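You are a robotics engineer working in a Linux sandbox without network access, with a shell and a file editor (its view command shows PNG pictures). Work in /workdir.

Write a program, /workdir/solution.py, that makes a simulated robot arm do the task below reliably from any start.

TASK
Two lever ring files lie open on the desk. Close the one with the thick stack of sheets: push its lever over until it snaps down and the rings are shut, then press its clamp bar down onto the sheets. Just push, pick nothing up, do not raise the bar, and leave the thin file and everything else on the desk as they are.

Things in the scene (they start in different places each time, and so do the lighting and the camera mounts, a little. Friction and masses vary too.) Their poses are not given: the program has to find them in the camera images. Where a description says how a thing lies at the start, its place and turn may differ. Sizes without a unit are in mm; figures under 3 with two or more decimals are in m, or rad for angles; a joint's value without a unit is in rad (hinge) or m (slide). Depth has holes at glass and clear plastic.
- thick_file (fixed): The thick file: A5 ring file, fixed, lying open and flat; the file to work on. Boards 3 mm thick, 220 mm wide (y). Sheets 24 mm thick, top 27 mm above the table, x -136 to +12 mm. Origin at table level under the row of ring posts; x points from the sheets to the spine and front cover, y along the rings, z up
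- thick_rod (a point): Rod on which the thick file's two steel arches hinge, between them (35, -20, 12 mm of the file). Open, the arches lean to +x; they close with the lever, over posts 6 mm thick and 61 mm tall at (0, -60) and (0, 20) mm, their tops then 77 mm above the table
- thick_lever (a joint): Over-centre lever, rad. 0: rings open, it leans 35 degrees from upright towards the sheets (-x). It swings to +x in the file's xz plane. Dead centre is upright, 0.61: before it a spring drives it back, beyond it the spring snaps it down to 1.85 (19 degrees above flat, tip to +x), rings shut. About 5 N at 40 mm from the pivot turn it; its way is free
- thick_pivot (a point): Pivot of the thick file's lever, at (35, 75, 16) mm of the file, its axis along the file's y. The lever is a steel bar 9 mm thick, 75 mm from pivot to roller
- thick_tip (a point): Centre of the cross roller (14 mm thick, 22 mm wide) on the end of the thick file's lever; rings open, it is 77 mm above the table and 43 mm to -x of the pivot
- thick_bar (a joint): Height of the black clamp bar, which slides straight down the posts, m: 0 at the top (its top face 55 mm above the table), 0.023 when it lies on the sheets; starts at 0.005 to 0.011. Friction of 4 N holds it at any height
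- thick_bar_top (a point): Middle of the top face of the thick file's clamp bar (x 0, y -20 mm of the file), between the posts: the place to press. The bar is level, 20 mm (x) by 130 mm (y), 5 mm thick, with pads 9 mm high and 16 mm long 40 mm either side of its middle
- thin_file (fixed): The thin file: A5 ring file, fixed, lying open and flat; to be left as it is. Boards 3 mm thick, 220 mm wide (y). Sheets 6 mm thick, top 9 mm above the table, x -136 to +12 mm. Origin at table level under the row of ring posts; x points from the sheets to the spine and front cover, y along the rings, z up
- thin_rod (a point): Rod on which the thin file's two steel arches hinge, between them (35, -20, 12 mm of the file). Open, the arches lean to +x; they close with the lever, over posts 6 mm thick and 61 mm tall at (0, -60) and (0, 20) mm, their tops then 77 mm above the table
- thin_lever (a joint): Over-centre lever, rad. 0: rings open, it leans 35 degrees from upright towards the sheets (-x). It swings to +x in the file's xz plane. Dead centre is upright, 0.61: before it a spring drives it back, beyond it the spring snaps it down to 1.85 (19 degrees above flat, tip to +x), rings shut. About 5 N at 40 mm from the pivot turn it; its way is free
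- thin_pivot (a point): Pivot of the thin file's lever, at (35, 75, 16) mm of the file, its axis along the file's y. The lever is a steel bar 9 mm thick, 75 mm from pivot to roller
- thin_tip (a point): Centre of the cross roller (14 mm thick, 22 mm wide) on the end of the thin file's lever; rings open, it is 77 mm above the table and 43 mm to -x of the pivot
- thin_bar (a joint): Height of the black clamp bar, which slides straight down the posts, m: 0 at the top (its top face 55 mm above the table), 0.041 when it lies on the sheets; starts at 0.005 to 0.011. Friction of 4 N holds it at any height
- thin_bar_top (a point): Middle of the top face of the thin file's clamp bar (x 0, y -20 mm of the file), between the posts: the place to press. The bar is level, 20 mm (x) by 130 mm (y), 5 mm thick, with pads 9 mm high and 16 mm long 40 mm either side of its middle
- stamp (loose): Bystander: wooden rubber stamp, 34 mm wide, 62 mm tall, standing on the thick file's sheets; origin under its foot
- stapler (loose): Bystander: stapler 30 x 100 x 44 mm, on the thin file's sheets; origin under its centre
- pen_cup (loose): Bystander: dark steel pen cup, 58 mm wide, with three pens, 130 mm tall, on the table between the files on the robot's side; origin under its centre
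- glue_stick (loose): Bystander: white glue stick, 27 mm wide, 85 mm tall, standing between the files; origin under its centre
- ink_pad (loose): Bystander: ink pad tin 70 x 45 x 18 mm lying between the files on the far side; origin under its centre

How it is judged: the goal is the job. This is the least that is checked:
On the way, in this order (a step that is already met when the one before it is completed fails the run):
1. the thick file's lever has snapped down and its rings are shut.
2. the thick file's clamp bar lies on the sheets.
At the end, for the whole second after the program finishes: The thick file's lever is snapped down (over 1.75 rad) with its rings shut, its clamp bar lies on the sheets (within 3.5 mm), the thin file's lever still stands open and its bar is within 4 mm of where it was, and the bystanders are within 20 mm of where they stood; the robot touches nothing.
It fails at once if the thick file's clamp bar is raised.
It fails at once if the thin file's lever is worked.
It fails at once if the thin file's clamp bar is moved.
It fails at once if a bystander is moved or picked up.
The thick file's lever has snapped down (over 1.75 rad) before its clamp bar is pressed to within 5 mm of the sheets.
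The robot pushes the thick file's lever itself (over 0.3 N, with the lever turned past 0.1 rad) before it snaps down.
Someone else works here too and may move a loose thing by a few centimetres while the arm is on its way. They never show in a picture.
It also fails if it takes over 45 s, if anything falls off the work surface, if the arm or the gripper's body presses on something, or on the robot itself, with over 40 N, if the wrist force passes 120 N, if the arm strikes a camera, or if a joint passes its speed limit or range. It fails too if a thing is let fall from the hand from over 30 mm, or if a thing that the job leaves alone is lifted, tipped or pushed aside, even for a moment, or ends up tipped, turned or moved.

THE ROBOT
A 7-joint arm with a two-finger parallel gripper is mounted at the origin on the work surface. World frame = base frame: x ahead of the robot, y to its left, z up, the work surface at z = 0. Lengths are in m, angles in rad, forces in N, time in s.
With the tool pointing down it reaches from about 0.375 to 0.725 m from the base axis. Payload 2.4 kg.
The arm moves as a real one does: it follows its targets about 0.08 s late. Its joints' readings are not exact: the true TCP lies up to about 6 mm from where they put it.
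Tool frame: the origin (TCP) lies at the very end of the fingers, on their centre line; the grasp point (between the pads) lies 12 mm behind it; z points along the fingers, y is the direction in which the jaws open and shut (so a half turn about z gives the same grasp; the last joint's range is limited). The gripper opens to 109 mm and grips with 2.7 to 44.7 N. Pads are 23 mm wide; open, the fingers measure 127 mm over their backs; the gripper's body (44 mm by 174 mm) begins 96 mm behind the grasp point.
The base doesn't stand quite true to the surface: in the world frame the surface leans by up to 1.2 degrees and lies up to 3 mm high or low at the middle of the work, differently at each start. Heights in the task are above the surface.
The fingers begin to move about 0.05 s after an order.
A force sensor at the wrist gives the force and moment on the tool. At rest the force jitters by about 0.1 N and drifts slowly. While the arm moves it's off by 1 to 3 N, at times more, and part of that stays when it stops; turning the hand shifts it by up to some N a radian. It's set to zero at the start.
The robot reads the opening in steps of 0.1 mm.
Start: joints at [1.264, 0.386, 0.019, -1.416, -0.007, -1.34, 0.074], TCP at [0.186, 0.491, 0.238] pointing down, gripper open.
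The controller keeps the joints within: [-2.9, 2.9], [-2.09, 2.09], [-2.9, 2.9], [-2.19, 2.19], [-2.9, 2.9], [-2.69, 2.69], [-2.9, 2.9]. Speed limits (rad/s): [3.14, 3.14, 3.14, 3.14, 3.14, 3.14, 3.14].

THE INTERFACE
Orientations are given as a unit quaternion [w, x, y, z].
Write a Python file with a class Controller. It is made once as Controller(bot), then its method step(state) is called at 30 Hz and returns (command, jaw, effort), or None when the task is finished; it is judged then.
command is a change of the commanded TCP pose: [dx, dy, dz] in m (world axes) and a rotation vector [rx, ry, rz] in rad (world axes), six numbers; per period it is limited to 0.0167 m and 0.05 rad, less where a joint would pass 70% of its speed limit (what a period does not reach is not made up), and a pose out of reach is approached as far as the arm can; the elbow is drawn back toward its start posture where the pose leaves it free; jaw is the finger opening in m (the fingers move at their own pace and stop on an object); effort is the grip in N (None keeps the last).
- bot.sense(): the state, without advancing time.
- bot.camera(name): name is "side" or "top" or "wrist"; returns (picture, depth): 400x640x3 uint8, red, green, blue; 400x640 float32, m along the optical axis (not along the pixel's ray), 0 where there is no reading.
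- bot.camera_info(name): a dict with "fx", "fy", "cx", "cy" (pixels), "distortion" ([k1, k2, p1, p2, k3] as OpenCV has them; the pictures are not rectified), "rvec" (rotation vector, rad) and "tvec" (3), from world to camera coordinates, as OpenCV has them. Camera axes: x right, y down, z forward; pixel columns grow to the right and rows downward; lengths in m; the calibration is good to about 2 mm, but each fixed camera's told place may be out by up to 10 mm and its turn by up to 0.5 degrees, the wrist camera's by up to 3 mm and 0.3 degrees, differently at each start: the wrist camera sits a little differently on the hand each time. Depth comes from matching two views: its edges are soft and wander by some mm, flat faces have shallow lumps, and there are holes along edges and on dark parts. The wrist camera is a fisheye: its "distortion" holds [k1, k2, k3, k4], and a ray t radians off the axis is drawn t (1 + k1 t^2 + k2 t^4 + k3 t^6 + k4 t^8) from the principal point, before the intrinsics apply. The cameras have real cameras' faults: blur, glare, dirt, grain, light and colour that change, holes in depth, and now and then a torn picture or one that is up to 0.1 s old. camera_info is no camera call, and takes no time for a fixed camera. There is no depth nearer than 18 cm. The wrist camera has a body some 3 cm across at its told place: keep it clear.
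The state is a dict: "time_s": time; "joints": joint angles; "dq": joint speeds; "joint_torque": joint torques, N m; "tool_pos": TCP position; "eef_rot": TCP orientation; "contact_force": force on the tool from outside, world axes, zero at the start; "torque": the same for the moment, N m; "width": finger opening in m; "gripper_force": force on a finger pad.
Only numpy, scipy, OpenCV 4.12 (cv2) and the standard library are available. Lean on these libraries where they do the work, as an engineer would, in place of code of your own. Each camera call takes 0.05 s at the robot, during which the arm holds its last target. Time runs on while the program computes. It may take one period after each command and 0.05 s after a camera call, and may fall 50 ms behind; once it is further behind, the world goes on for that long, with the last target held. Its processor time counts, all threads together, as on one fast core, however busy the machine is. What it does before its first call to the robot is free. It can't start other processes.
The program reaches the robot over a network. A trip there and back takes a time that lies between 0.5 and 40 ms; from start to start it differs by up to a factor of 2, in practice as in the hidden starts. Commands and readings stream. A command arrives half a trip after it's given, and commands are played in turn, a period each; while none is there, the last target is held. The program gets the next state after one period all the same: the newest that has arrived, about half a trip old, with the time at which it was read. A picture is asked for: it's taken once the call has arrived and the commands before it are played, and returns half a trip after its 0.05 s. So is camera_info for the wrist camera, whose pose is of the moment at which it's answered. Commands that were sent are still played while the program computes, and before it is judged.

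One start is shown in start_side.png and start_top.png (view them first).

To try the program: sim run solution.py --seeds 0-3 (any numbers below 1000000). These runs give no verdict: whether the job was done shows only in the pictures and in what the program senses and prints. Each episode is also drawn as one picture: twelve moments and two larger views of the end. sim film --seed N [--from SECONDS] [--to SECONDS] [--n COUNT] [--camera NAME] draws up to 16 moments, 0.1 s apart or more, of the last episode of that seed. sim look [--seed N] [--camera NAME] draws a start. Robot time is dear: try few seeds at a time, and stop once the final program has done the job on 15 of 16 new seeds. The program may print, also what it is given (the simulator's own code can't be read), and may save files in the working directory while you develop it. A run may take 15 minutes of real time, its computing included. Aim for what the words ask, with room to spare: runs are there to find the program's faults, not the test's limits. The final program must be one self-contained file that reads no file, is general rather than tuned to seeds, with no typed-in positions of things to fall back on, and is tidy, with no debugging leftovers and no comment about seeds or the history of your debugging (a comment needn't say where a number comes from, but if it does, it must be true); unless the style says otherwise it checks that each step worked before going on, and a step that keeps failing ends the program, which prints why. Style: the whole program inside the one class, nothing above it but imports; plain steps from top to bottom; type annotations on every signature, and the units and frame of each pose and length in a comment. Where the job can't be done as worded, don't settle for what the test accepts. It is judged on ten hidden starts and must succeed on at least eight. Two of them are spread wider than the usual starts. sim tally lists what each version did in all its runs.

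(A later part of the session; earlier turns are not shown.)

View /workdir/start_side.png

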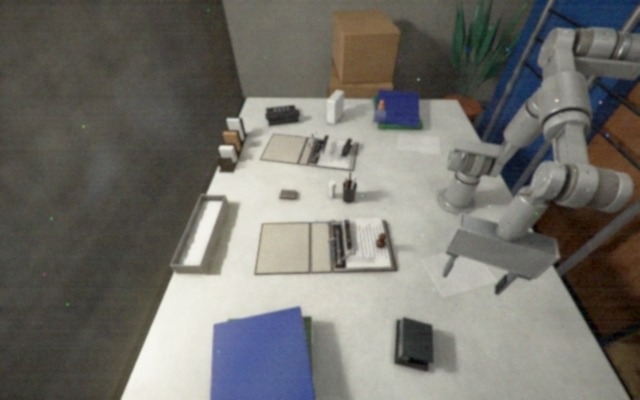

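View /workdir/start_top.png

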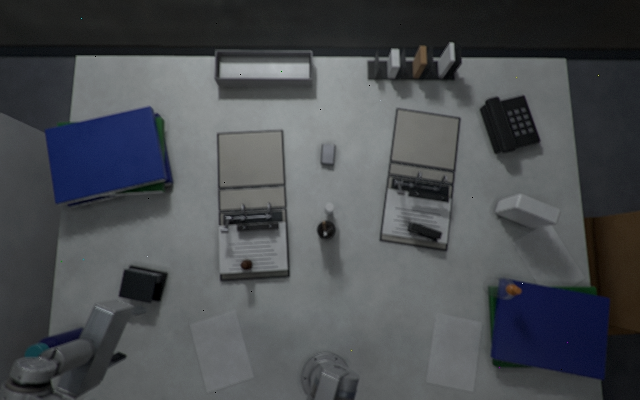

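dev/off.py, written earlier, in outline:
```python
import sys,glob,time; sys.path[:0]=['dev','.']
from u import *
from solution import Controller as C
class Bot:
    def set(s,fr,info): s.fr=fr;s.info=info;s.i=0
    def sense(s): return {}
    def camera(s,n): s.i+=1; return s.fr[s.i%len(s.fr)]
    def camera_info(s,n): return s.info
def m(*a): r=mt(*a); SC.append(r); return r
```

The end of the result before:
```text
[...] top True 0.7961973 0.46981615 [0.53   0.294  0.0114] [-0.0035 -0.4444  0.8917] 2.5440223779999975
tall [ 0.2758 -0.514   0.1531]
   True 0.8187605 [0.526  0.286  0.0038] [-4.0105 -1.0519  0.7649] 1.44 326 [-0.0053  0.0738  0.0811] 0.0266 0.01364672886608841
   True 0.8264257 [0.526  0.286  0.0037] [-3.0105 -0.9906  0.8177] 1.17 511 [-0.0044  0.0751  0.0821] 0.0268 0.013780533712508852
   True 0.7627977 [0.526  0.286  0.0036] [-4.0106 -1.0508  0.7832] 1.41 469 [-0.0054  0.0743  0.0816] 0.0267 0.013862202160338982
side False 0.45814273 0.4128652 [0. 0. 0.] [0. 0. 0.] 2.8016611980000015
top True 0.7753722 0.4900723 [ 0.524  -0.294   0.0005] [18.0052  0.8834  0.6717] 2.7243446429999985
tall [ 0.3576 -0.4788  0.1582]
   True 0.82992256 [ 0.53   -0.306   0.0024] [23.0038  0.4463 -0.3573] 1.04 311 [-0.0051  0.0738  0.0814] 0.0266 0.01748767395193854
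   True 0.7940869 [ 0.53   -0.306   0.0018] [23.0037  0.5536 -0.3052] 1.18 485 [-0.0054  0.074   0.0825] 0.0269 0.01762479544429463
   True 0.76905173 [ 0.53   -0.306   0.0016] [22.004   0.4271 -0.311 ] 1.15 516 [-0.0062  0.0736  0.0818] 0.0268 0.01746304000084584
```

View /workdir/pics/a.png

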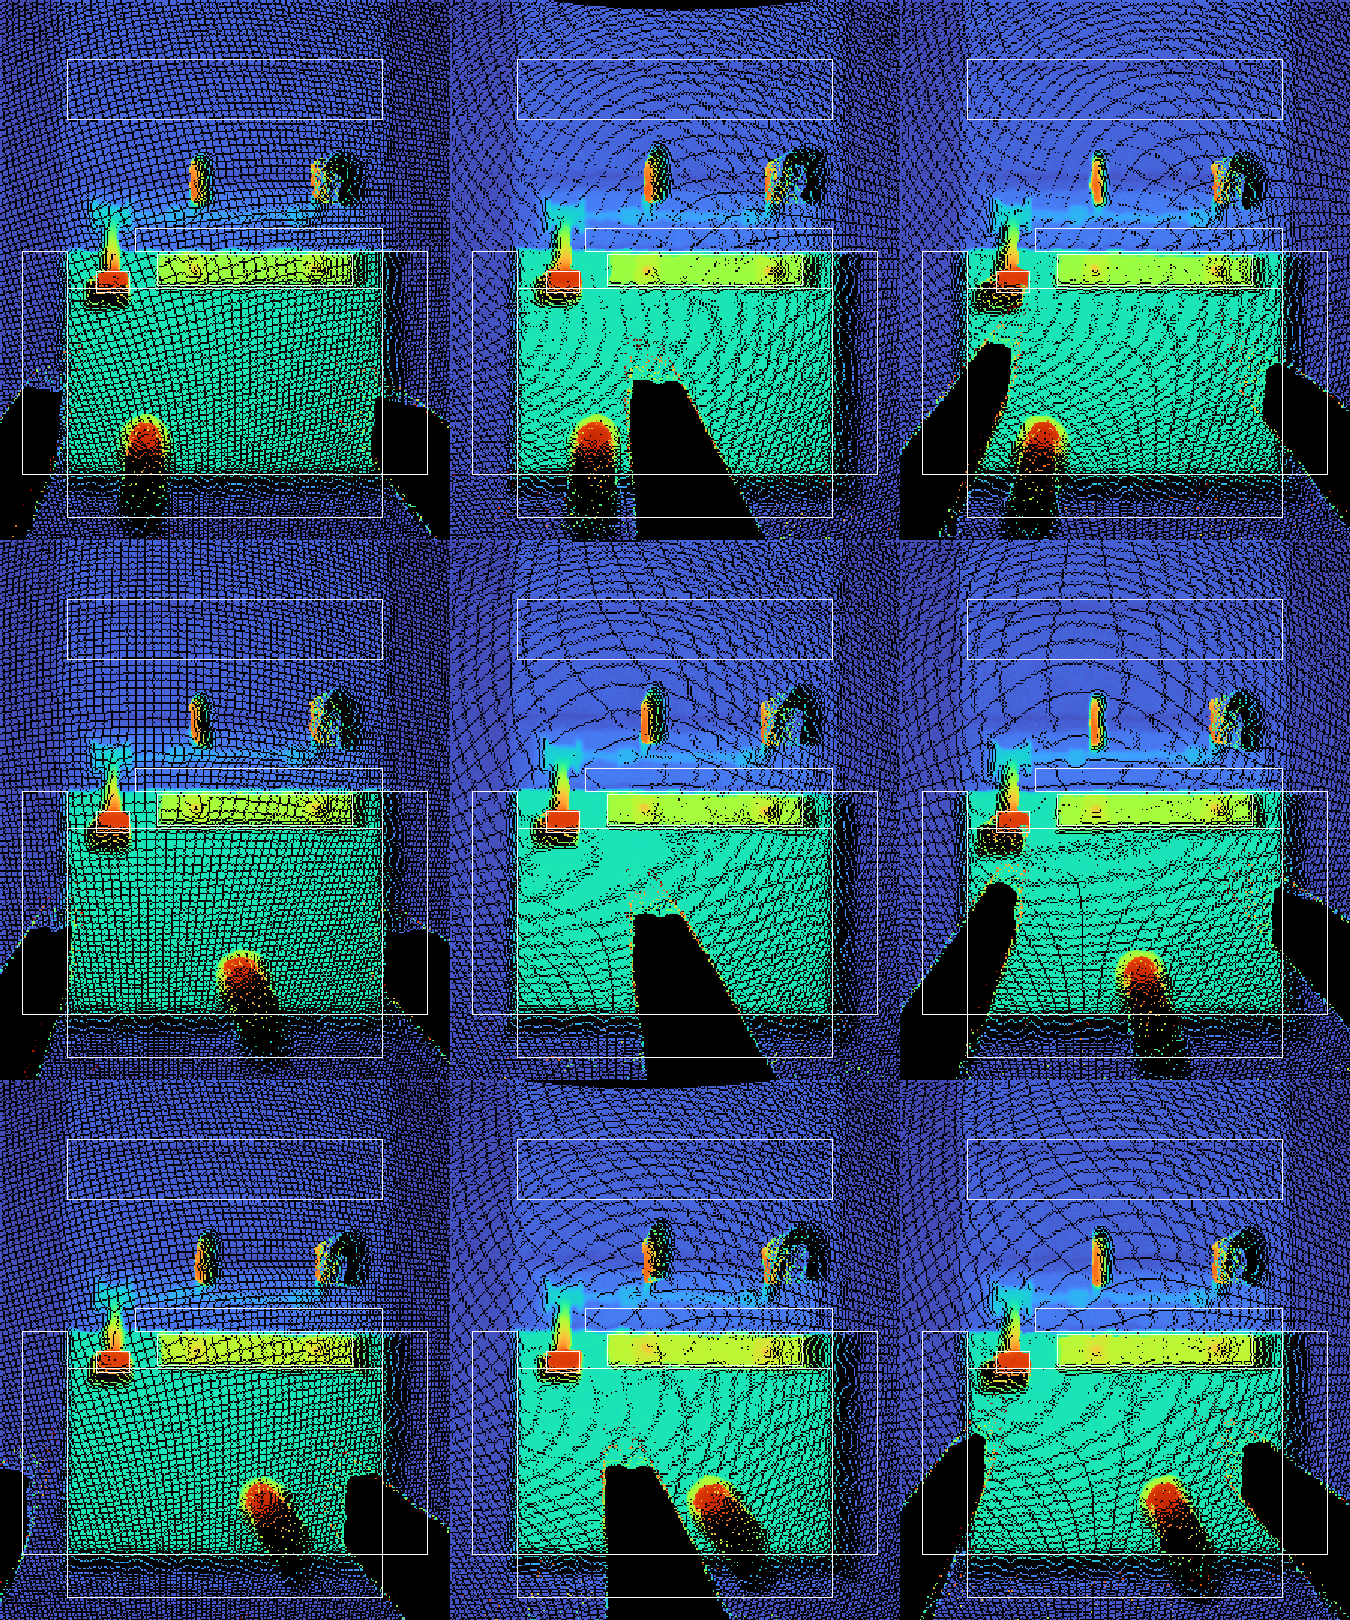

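```bash
cd /workdir; cat > dev/wrap.txt <<'E'

import pickle, time, os
_Base=Controller
_mt=cv2.matchTemplate; _SC=[]
def _m(*a): r=_mt(*a); _SC.append(r); return r
cv2.matchTemplate=_m
np.set_printoptions(precision=4,suppress=True,linewidth=160)
class Controller(_Base):
    def __init__(s,bot):
        s.log=[]; s.scenes=[]; s.clouds=[]; super().__init__(bot)
    def step(s,st):
        r=super().step(st)
        s.log.append(np.r_[st['time_s'],s.tcp(),s.file_turn.inv().apply(st['contact_force']),st['joints']])
        if r is None:
            n='L_%d.pkl'%(time.time()*100%1e7); print(n)
            pickle.dump(dict(log=np.array(s.log),scenes=s.scenes,clouds=s.clouds),open('/workdir/data/'+n,'wb'))
        return r
    def locate_file(s,cloud,*a):
        _SC.clear(); r=super().locate_file(cloud,*a); s.clouds.append(cloud.astype(np.float32))
        S=np.max(_SC,0); i,j=np.unravel_index(S.argmax(),S.shape); b1=S.max(); S[max(i-15,0):i+15,max(j-15,0):j+15]=-1
        print('locate',r,'%.2f/%.2f'%(b1,S.max()),s.file_origin,s.file_turn.as_euler('ZYX',degrees=True).round(1)); return r
    def look(s):
        r=yield from super().look(); s.scenes.append(r.astype(np.float32)); return r
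    def roller_is_at(s,sc,a):
        o=sc-s.roller_centre(a); o=o[np.all(abs(o)<[.012,.016,.012],1)]
        print('roller',round(np.degrees(a)),len(o),np.median(o,0) if len(o) else ''); return super().roller_is_at(sc,a)
    def gap_under_bar(s,sc):
        r=super().gap_under_bar(sc); print('gap',r); return r
    def follow(s,path,speed,*a,**k):
        i=len(s.log); f0=s.file_turn.inv().apply(s.state['contact_force'])
        r=yield from super().follow(path,speed,*a,**k)
        F=np.array(s.log[i:])[:,4:7]-f0
        print(' follow t=%.1f'%s.state['time_s'],r,'at',s.tcp(),'err',(1000*(s.tcp()-np.atleast_2d(path)[-1])).round(1),'Fmax',F[np.linalg.norm(F,axis=1).argmax()].round(1)); return r
E
cat solution.py dev/wrap.txt > dev/logged.py; sim run dev/logged.py --seeds 0-1
```

```text
seed 0: ran (21.8 s, 2.8 s of it while the program computed)
  peaks (forces smoothed over 0.04 s; joint_speed as a share of its limit): {'wrist_N': 19.77, 'joint_speed': 0.18}
  printed:
    locate True 0.87/0.44 [0.476 0.258 0.007] [0.  0.1 0.7]
     follow t=4.7 True at [-0.0376  0.0104  0.233 ] err [ 2.6 -0.8  0.2] Fmax [ 2.1 -3.9  0.7]
     follow t=5.7 True at [-0.0397  0.0093  0.1416] err [ 0.3 -0.7  1.6] Fmax [-2.3 -0.1 -2.2]
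    locate True 0.76/0.43 [0.472  0.256  0.0058] [ 4.  -0.8  0.9]
    roller -35 444 [ 0.0036 -0.0025  0.0047]
     follow t=7.7 True at [-0.0392  0.0761  0.115 ] err [-0.7  1.1  0. ] Fmax [0.7 0.3 2.8]
     follow t=8.9 True at [-0.0379  0.0739  0.0655] err [ 0.6 -1.1  0. ] Fmax [ 0.  -1.8  1.3]
     follow t=11.3 True at [0.0466 0.0752 0.0792] err [0.1 0.2 0.2] Fmax [-9.2 -2.5  8.3]
     follow t=11.9 True at [0.0465 0.0751 0.1147] err [-0.1 -0.1 -0.3] Fmax [ 0.1 -0.3 -3.2]
     follow t=13.0 True at [-0.0396  0.01    0.1408] err [ 0.4 -0.   0.8] Fmax [-0.6  3.1  1.3]
    roller 71 396 [-0.001  -0.0039  0.0034]
     follow t=14.2 True at [-0.0008 -0.0186  0.1145] err [-0.8  1.4 -0.5] Fmax [-1.1  3.3  0.3]
     follow t=15.5 True at [ 0.0009 -0.0217  0.0583] err [ 0.9 -1.7  0.3] Fmax [0.2 1.  1.1]
     follow t=18.2 False at [ 0.0003 -0.0209  0.0315] err [ 0.3 -0.9 13.5] Fmax [-4.6 -1.7 19.4]
     follow t=19.3 True at [-0.0003 -0.0202  0.1121] err [-0.6  0.8 -2.9] Fmax [  3.7   4.4 -20.6]
     follow t=20.0 True at [-0.04    0.0109  0.1411] err [-0.   0.9  1.1] Fmax [-2.1  2.3 -1.3]
    gap -0.00020238697536336444
    Done: the rings are shut and the clamp bar lies on the sheets.
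    L_2420031.pkl
seed 1: ran (23.11 s, 1.83 s of it while the program computed)
  peaks (forces smoothed over 0.04 s; joint_speed as a share of its limit): {'wrist_N': 17.84, 'joint_speed': 0.2}
  printed:
    locate True 0.79/0.49 [ 0.524  -0.294   0.0002] [18.   0.9  0.7]
     follow t=6.3 True at [-0.0383  0.0081  0.2385] err [ 3.2 -3.  -0.6] Fmax [-2.8  0.8 -4.8]
     follow t=7.3 True at [-0.0408  0.0102  0.1416] err [-0.8  0.2  1.6] Fmax [-2.8 -2.5  1. ]
    locate True 0.78/0.37 [ 0.53   -0.306   0.0013] [22.   0.5 -0.3]
    roller -35 513 [ 0.0015 -0.001   0.0042]
     follow t=8.9 True at [-0.0389  0.0754  0.1143] err [-0.4  0.4 -0.7] Fmax [ 0.5  2.3 -2.4]
     follow t=10.1 True at [-0.0382  0.0746  0.0659] err [ 0.3 -0.4  0.5] Fmax [0.5 1.2 1.1]
     follow t=12.5 True at [0.0471 0.0752 0.0791] err [0.6 0.2 0.1] Fmax [-5.3  1.4  3.4]
     follow t=13.2 True at [0.0464 0.0754 0.1145] err [-0.7  0.2 -0.5] Fmax [ 1.4 -0.4  1.2]
     follow t=14.2 True at [-0.0408  0.0096  0.1403] err [-0.8 -0.4  0.3] Fmax [-0.3 -3.7 -1.8]
    roller 71 365 [-0.0024 -0.0002  0.003 ]
     follow t=15.5 True at [ 0.0009 -0.0202  0.1161] err [ 0.9 -0.2  1.1] Fmax [-0.7 -0.3  1.9]
     follow t=16.9 True at [-0.0009 -0.0201  0.0569] err [-0.9 -0.1 -1.1] Fmax [-1.1 -1.  -1. ]
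     follow t=19.5 False at [-0.0006 -0.0197  0.031 ] err [-0.6  0.3 13. ] Fmax [-4.1  4.9 16.4]
     follow t=20.6 True at [-0.     -0.0195  0.112 ] err [ 0.6  0.2 -3. ] Fmax [  5.3  -7.1 -17. ]
     follow t=21.3 True at [-0.0396  0.0098  0.141 ] err [ 0.4 -0.2  1. ] Fmax [-2.1 -1.4 -0.2]
    gap -0.00028707069651478286
    Done: the rings are shut and the clamp bar lies on the sheets.
    L_2420417.pkl
seed 0 drawn, picture: /workdir/pics/film_7_0.png
seed 1 drawn, picture: /workdir/pics/film_7_1.png
2 run
```

View /workdir/pics/film_7_0.png

```bash
cd /workdir; sim film --seed 0 --from 8.8 --to 12 --n 16 --camera wrist; cat > dev/lg.py <<'E'
import sys,glob; sys.path[:0]=['dev','.']
from off import *
fs=sorted(glob.glob('data/L_*.pkl'))
L=pickle.load(open(fs[0],'rb'))['log']
for a,b in((8.9,11.3),(15.5,18.6)):
    m=(L[:,0]>a)&(L[:,0]<b); print(np.c_[L[m,0],L[m,1:4]*1000,L[m,4:7]][::2].round(1))
cv2.imwrite('pics/a.png',np.vstack([np.hstack([ortho(s) for s in pickle.load(open(f,'rb'))['scenes']]) for f in fs]))
E
python3 dev/lg.py
```

View /workdir/pics/a.png

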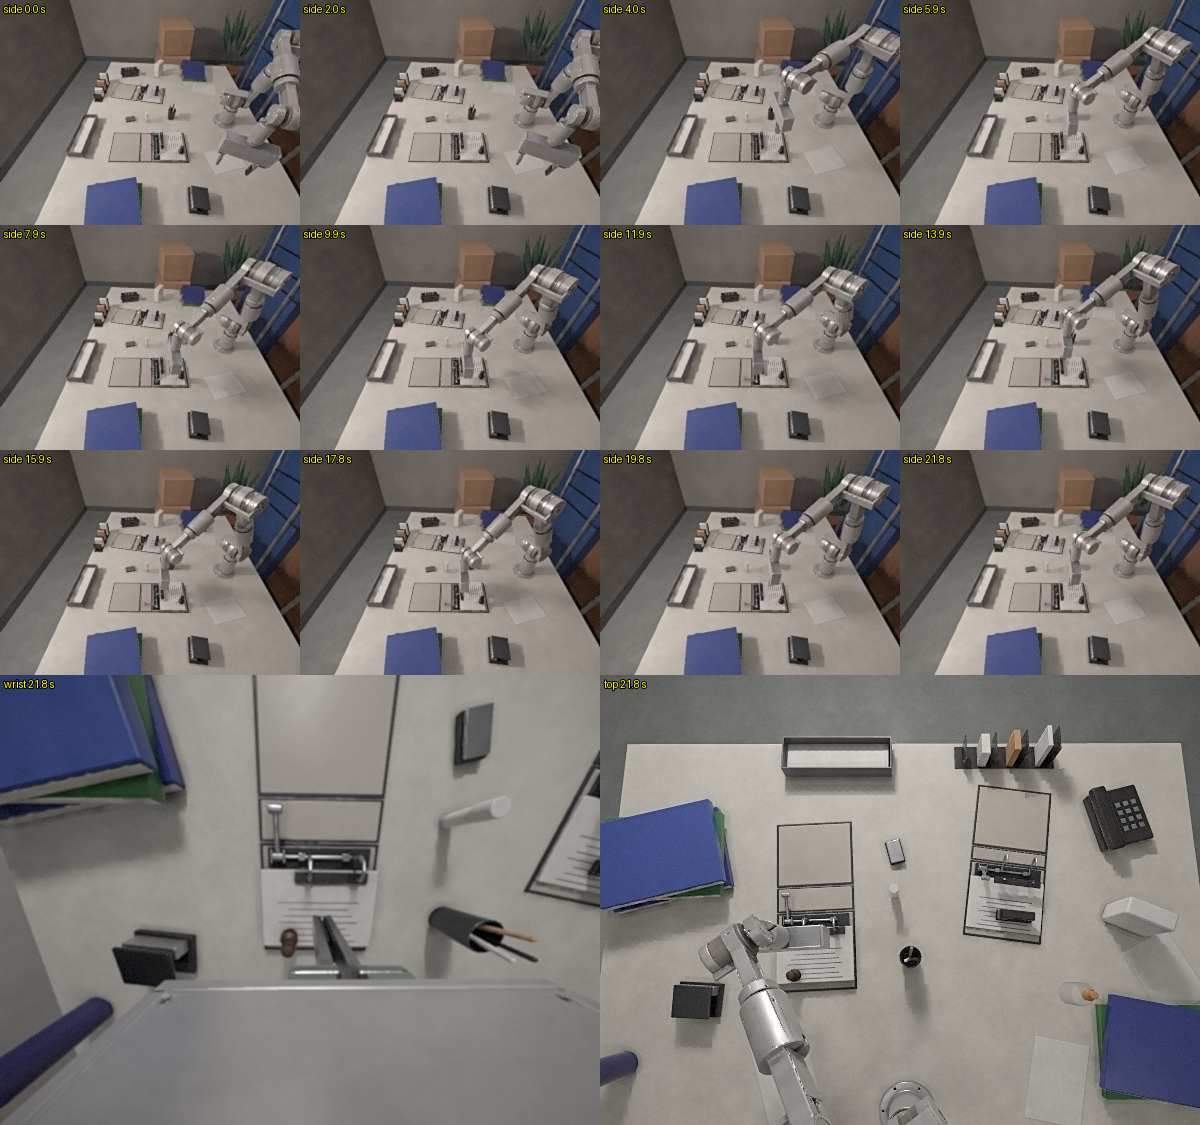

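```text
picture: /workdir/pics/part_0_0.png
[[  8.9 -37.9  73.9  65.3   0.6  -1.    0. ]
 [  9.  -37.8  73.9  65.3   0.8  -1.2   0.2]
 [  9.1 -37.6  73.7  65.2   0.6  -1.3   0.1]
 [  9.1 -37.2  73.3  65.2   0.8  -1.4   0.3]
 [  9.2 -35.6  73.6  65.4   1.   -1.7  -0.2]
 [  9.3 -33.5  74.   65.6   1.4  -1.2   0.2]
 [  9.3 -31.2  74.3  65.6   1.3  -1.2  -0.4]
 [  9.4 -28.6  74.6  65.7   0.2  -1.1   0.5]
 [  9.5 -26.   74.8  66.3   0.9  -1.7  -0. ]
 [  9.5 -23.2  74.8  67.8   1.3  -1.1  -0.6]
 [  9.6 -22.2  74.9  68.8  -1.2  -1.8  -1. ]
 [  9.7 -20.1  74.8  70.3  -3.7  -2.4   1.8]
 [  9.7 -17.   74.8  72.3  -5.5  -2.4   4.3]
 [  9.8 -13.7  74.7  74.3  -6.8  -2.5   7.7]
 [  9.9 -10.1  74.6  76.2  -8.4  -3.5   8.2]
 [  9.9  -4.4  75.   77.4  -4.1  -1.4   4. ]
 [ 10.    0.4  75.1  78.3  -2.3  -0.8   2.6]
 [ 10.1   5.   75.2  78.9  -1.   -0.7   1.5]
 [ 10.1   9.3  75.2  79.2   0.   -0.8   0.3]
 [ 10.2  13.5  75.2  79.3  -0.5  -0.5   0.4]
 [ 10.3  17.4  75.1  79.3  -0.6  -1.3   0.1]
 [ 10.3  21.2  75.   79.3   1.1  -1.4  -0.2]
 [ 10.4  24.8  74.9  79.2   0.5  -0.5   0.3]
 [ 10.5  28.2  74.8  79.2   1.6  -0.5  -0.2]
 [ 10.5  31.3  74.8  79.2   1.3  -1.4   0.4]
 [ 10.6  34.3  74.9  79.2   1.4  -1.5   0.2]
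 [ 10.7  37.   74.9  79.2   1.7  -1.7   0.9]
 [ 10.7  39.4  75.   79.2   1.3  -1.6   0.1]
 [ 10.8  41.5  75.   79.3   0.2  -1.8   0.2]
 [ 10.9  43.3  75.   79.3   0.4  -1.4   0. ]
 [ 10.9  44.8  75.   79.3   1.1  -1.5  -0.4]
 [ 11.   45.8  75.   79.3   1.3  -1.1  -0.5]
 [ 11.1  46.5  75.1  79.3   1.2  -1.   -0.4]
 [ 11.1  46.8  75.1  79.3   0.9  -1.4  -0.3]
 [ 11.2  46.7  75.2  79.3   0.7  -1.   -0.4]
 [ 11.3  46.6  75.2  79.2   0.7  -1.1  -0.3]]
[[ 15.5   0.9 -21.7  58.3   0.8  -1.2  -0.1]
 [ 15.6   1.  -21.8  58.3   1.   -1.4   0.1]
 [ 15.7   1.  -21.8  57.8   1.7  -1.5  -0.3]
 [ 15.7   0.9 -21.7  57.    1.7  -1.1   0.2]
 [ 15.8   0.8 -21.6  56.2   1.6  -0.8  -0.2]
 [ 15.9   0.7 -21.5  55.3   1.1  -0.9  -0.2]
 [ 15.9   0.7 -21.4  54.5   1.2  -0.8  -0.5]
 [ 16.    0.6 -21.3  53.7   0.7  -0.8   0.2]
 [ 16.1   0.6 -21.3  52.9   1.4  -1.2   0.1]
 [ 16.1   0.6 -21.2  52.1   1.2  -1.   -0.2]
 [ 16.2   0.6 -21.2  51.3   1.4  -1.1  -0.2]
 [ 16.3   0.6 -21.1  50.5   1.1  -1.2   0. ]
 [ 16.3   0.6 -21.1  49.7   1.   -1.1   0.3]
 [ 16.4   0.5 -21.1  48.9   0.4  -1.5   0.3]
 [ 16.5   0.5 -21.1  48.1   0.8  -1.3   0.3]
 [ 16.5   0.5 -21.   47.3   1.1  -0.7   0.2]
 [ 16.6   0.5 -21.   46.5   0.8  -1.2  -0.2]
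 [ 16.7   0.5 -21.   45.7   0.9  -0.9   0.2]
 [ 16.7   0.5 -20.9  44.9   1.   -0.4  -0.2]
 [ 16.8   0.4 -20.9  44.1   0.8  -0.9   2.3]
 [ 16.9   0.4 -20.9  43.8   0.3  -1.4   3.9]
 [ 16.9   0.5 -20.9  43.    0.4  -1.4   3.6]
 [ 17.    0.4 -20.9  42.1   0.2  -1.7   3.8]
 [ 17.1   0.4 -20.9  41.2   0.3  -1.8   4.2]
 [ 17.1   0.4 -20.9  40.4   0.1  -1.3   4.7]
 [ 17.2   0.4 -20.9  39.5   0.3  -1.8   3.8]
 [ 17.3   0.4 -20.9  38.6   0.1  -1.9   3.9]
 [ 17.3   0.4 -20.9  37.8  -0.2  -1.6   3.6]
 [ 17.4   0.3 -20.9  37.    0.3  -2.    3.7]
 [ 17.5   0.3 -20.9  36.2   0.1  -2.1   3.4]
 [ 17.5   0.3 -20.9  35.4   0.1  -1.8   3.1]
 [ 17.6   0.3 -20.9  34.5  -0.   -1.7   3.2]
 [ 17.7   0.3 -20.9  33.7  -0.3  -1.6   3.5]
 [ 17.7   0.3 -20.9  32.9  -0.6  -1.8   3.5]
 [ 17.8   0.3 -20.9  32.1  -0.1  -2.    3.9]
 [ 17.9   0.3 -20.9  31.6  -0.8  -1.6   8. ]
 [ 17.9   0.3 -20.9  31.6  -2.1  -2.1  13.2]
 [ 18.    0.3 -20.9  31.5  -3.2  -2.5  17.6]
 [ 18.1   0.3 -20.9  31.5  -3.6  -2.9  18.8]
 [ 18.1   0.3 -20.9  31.5  -3.7  -2.7  19.2]
 [ 18.2   0.3 -20.9  31.5  -3.8  -3.   19.3]
 [ 18.3   0.3 -20.9  31.5  -3.7  -2.9  19.3]
 [ 18.3   0.3 -20.9  31.4  -3.6  -2.9  19.2]
 [ 18.4   0.3 -20.9  31.6   1.1  -1.7   5.7]
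 [ 18.5  -0.6 -20.8  33.2   0.9  -1.7  -0.8]
 [ 18.5  -2.7 -21.4  39.3  -0.5  -1.9  -0.4]
 [ 18.6  -2.1 -20.5  48.2  -0.3  -0.2   0.6]]
```

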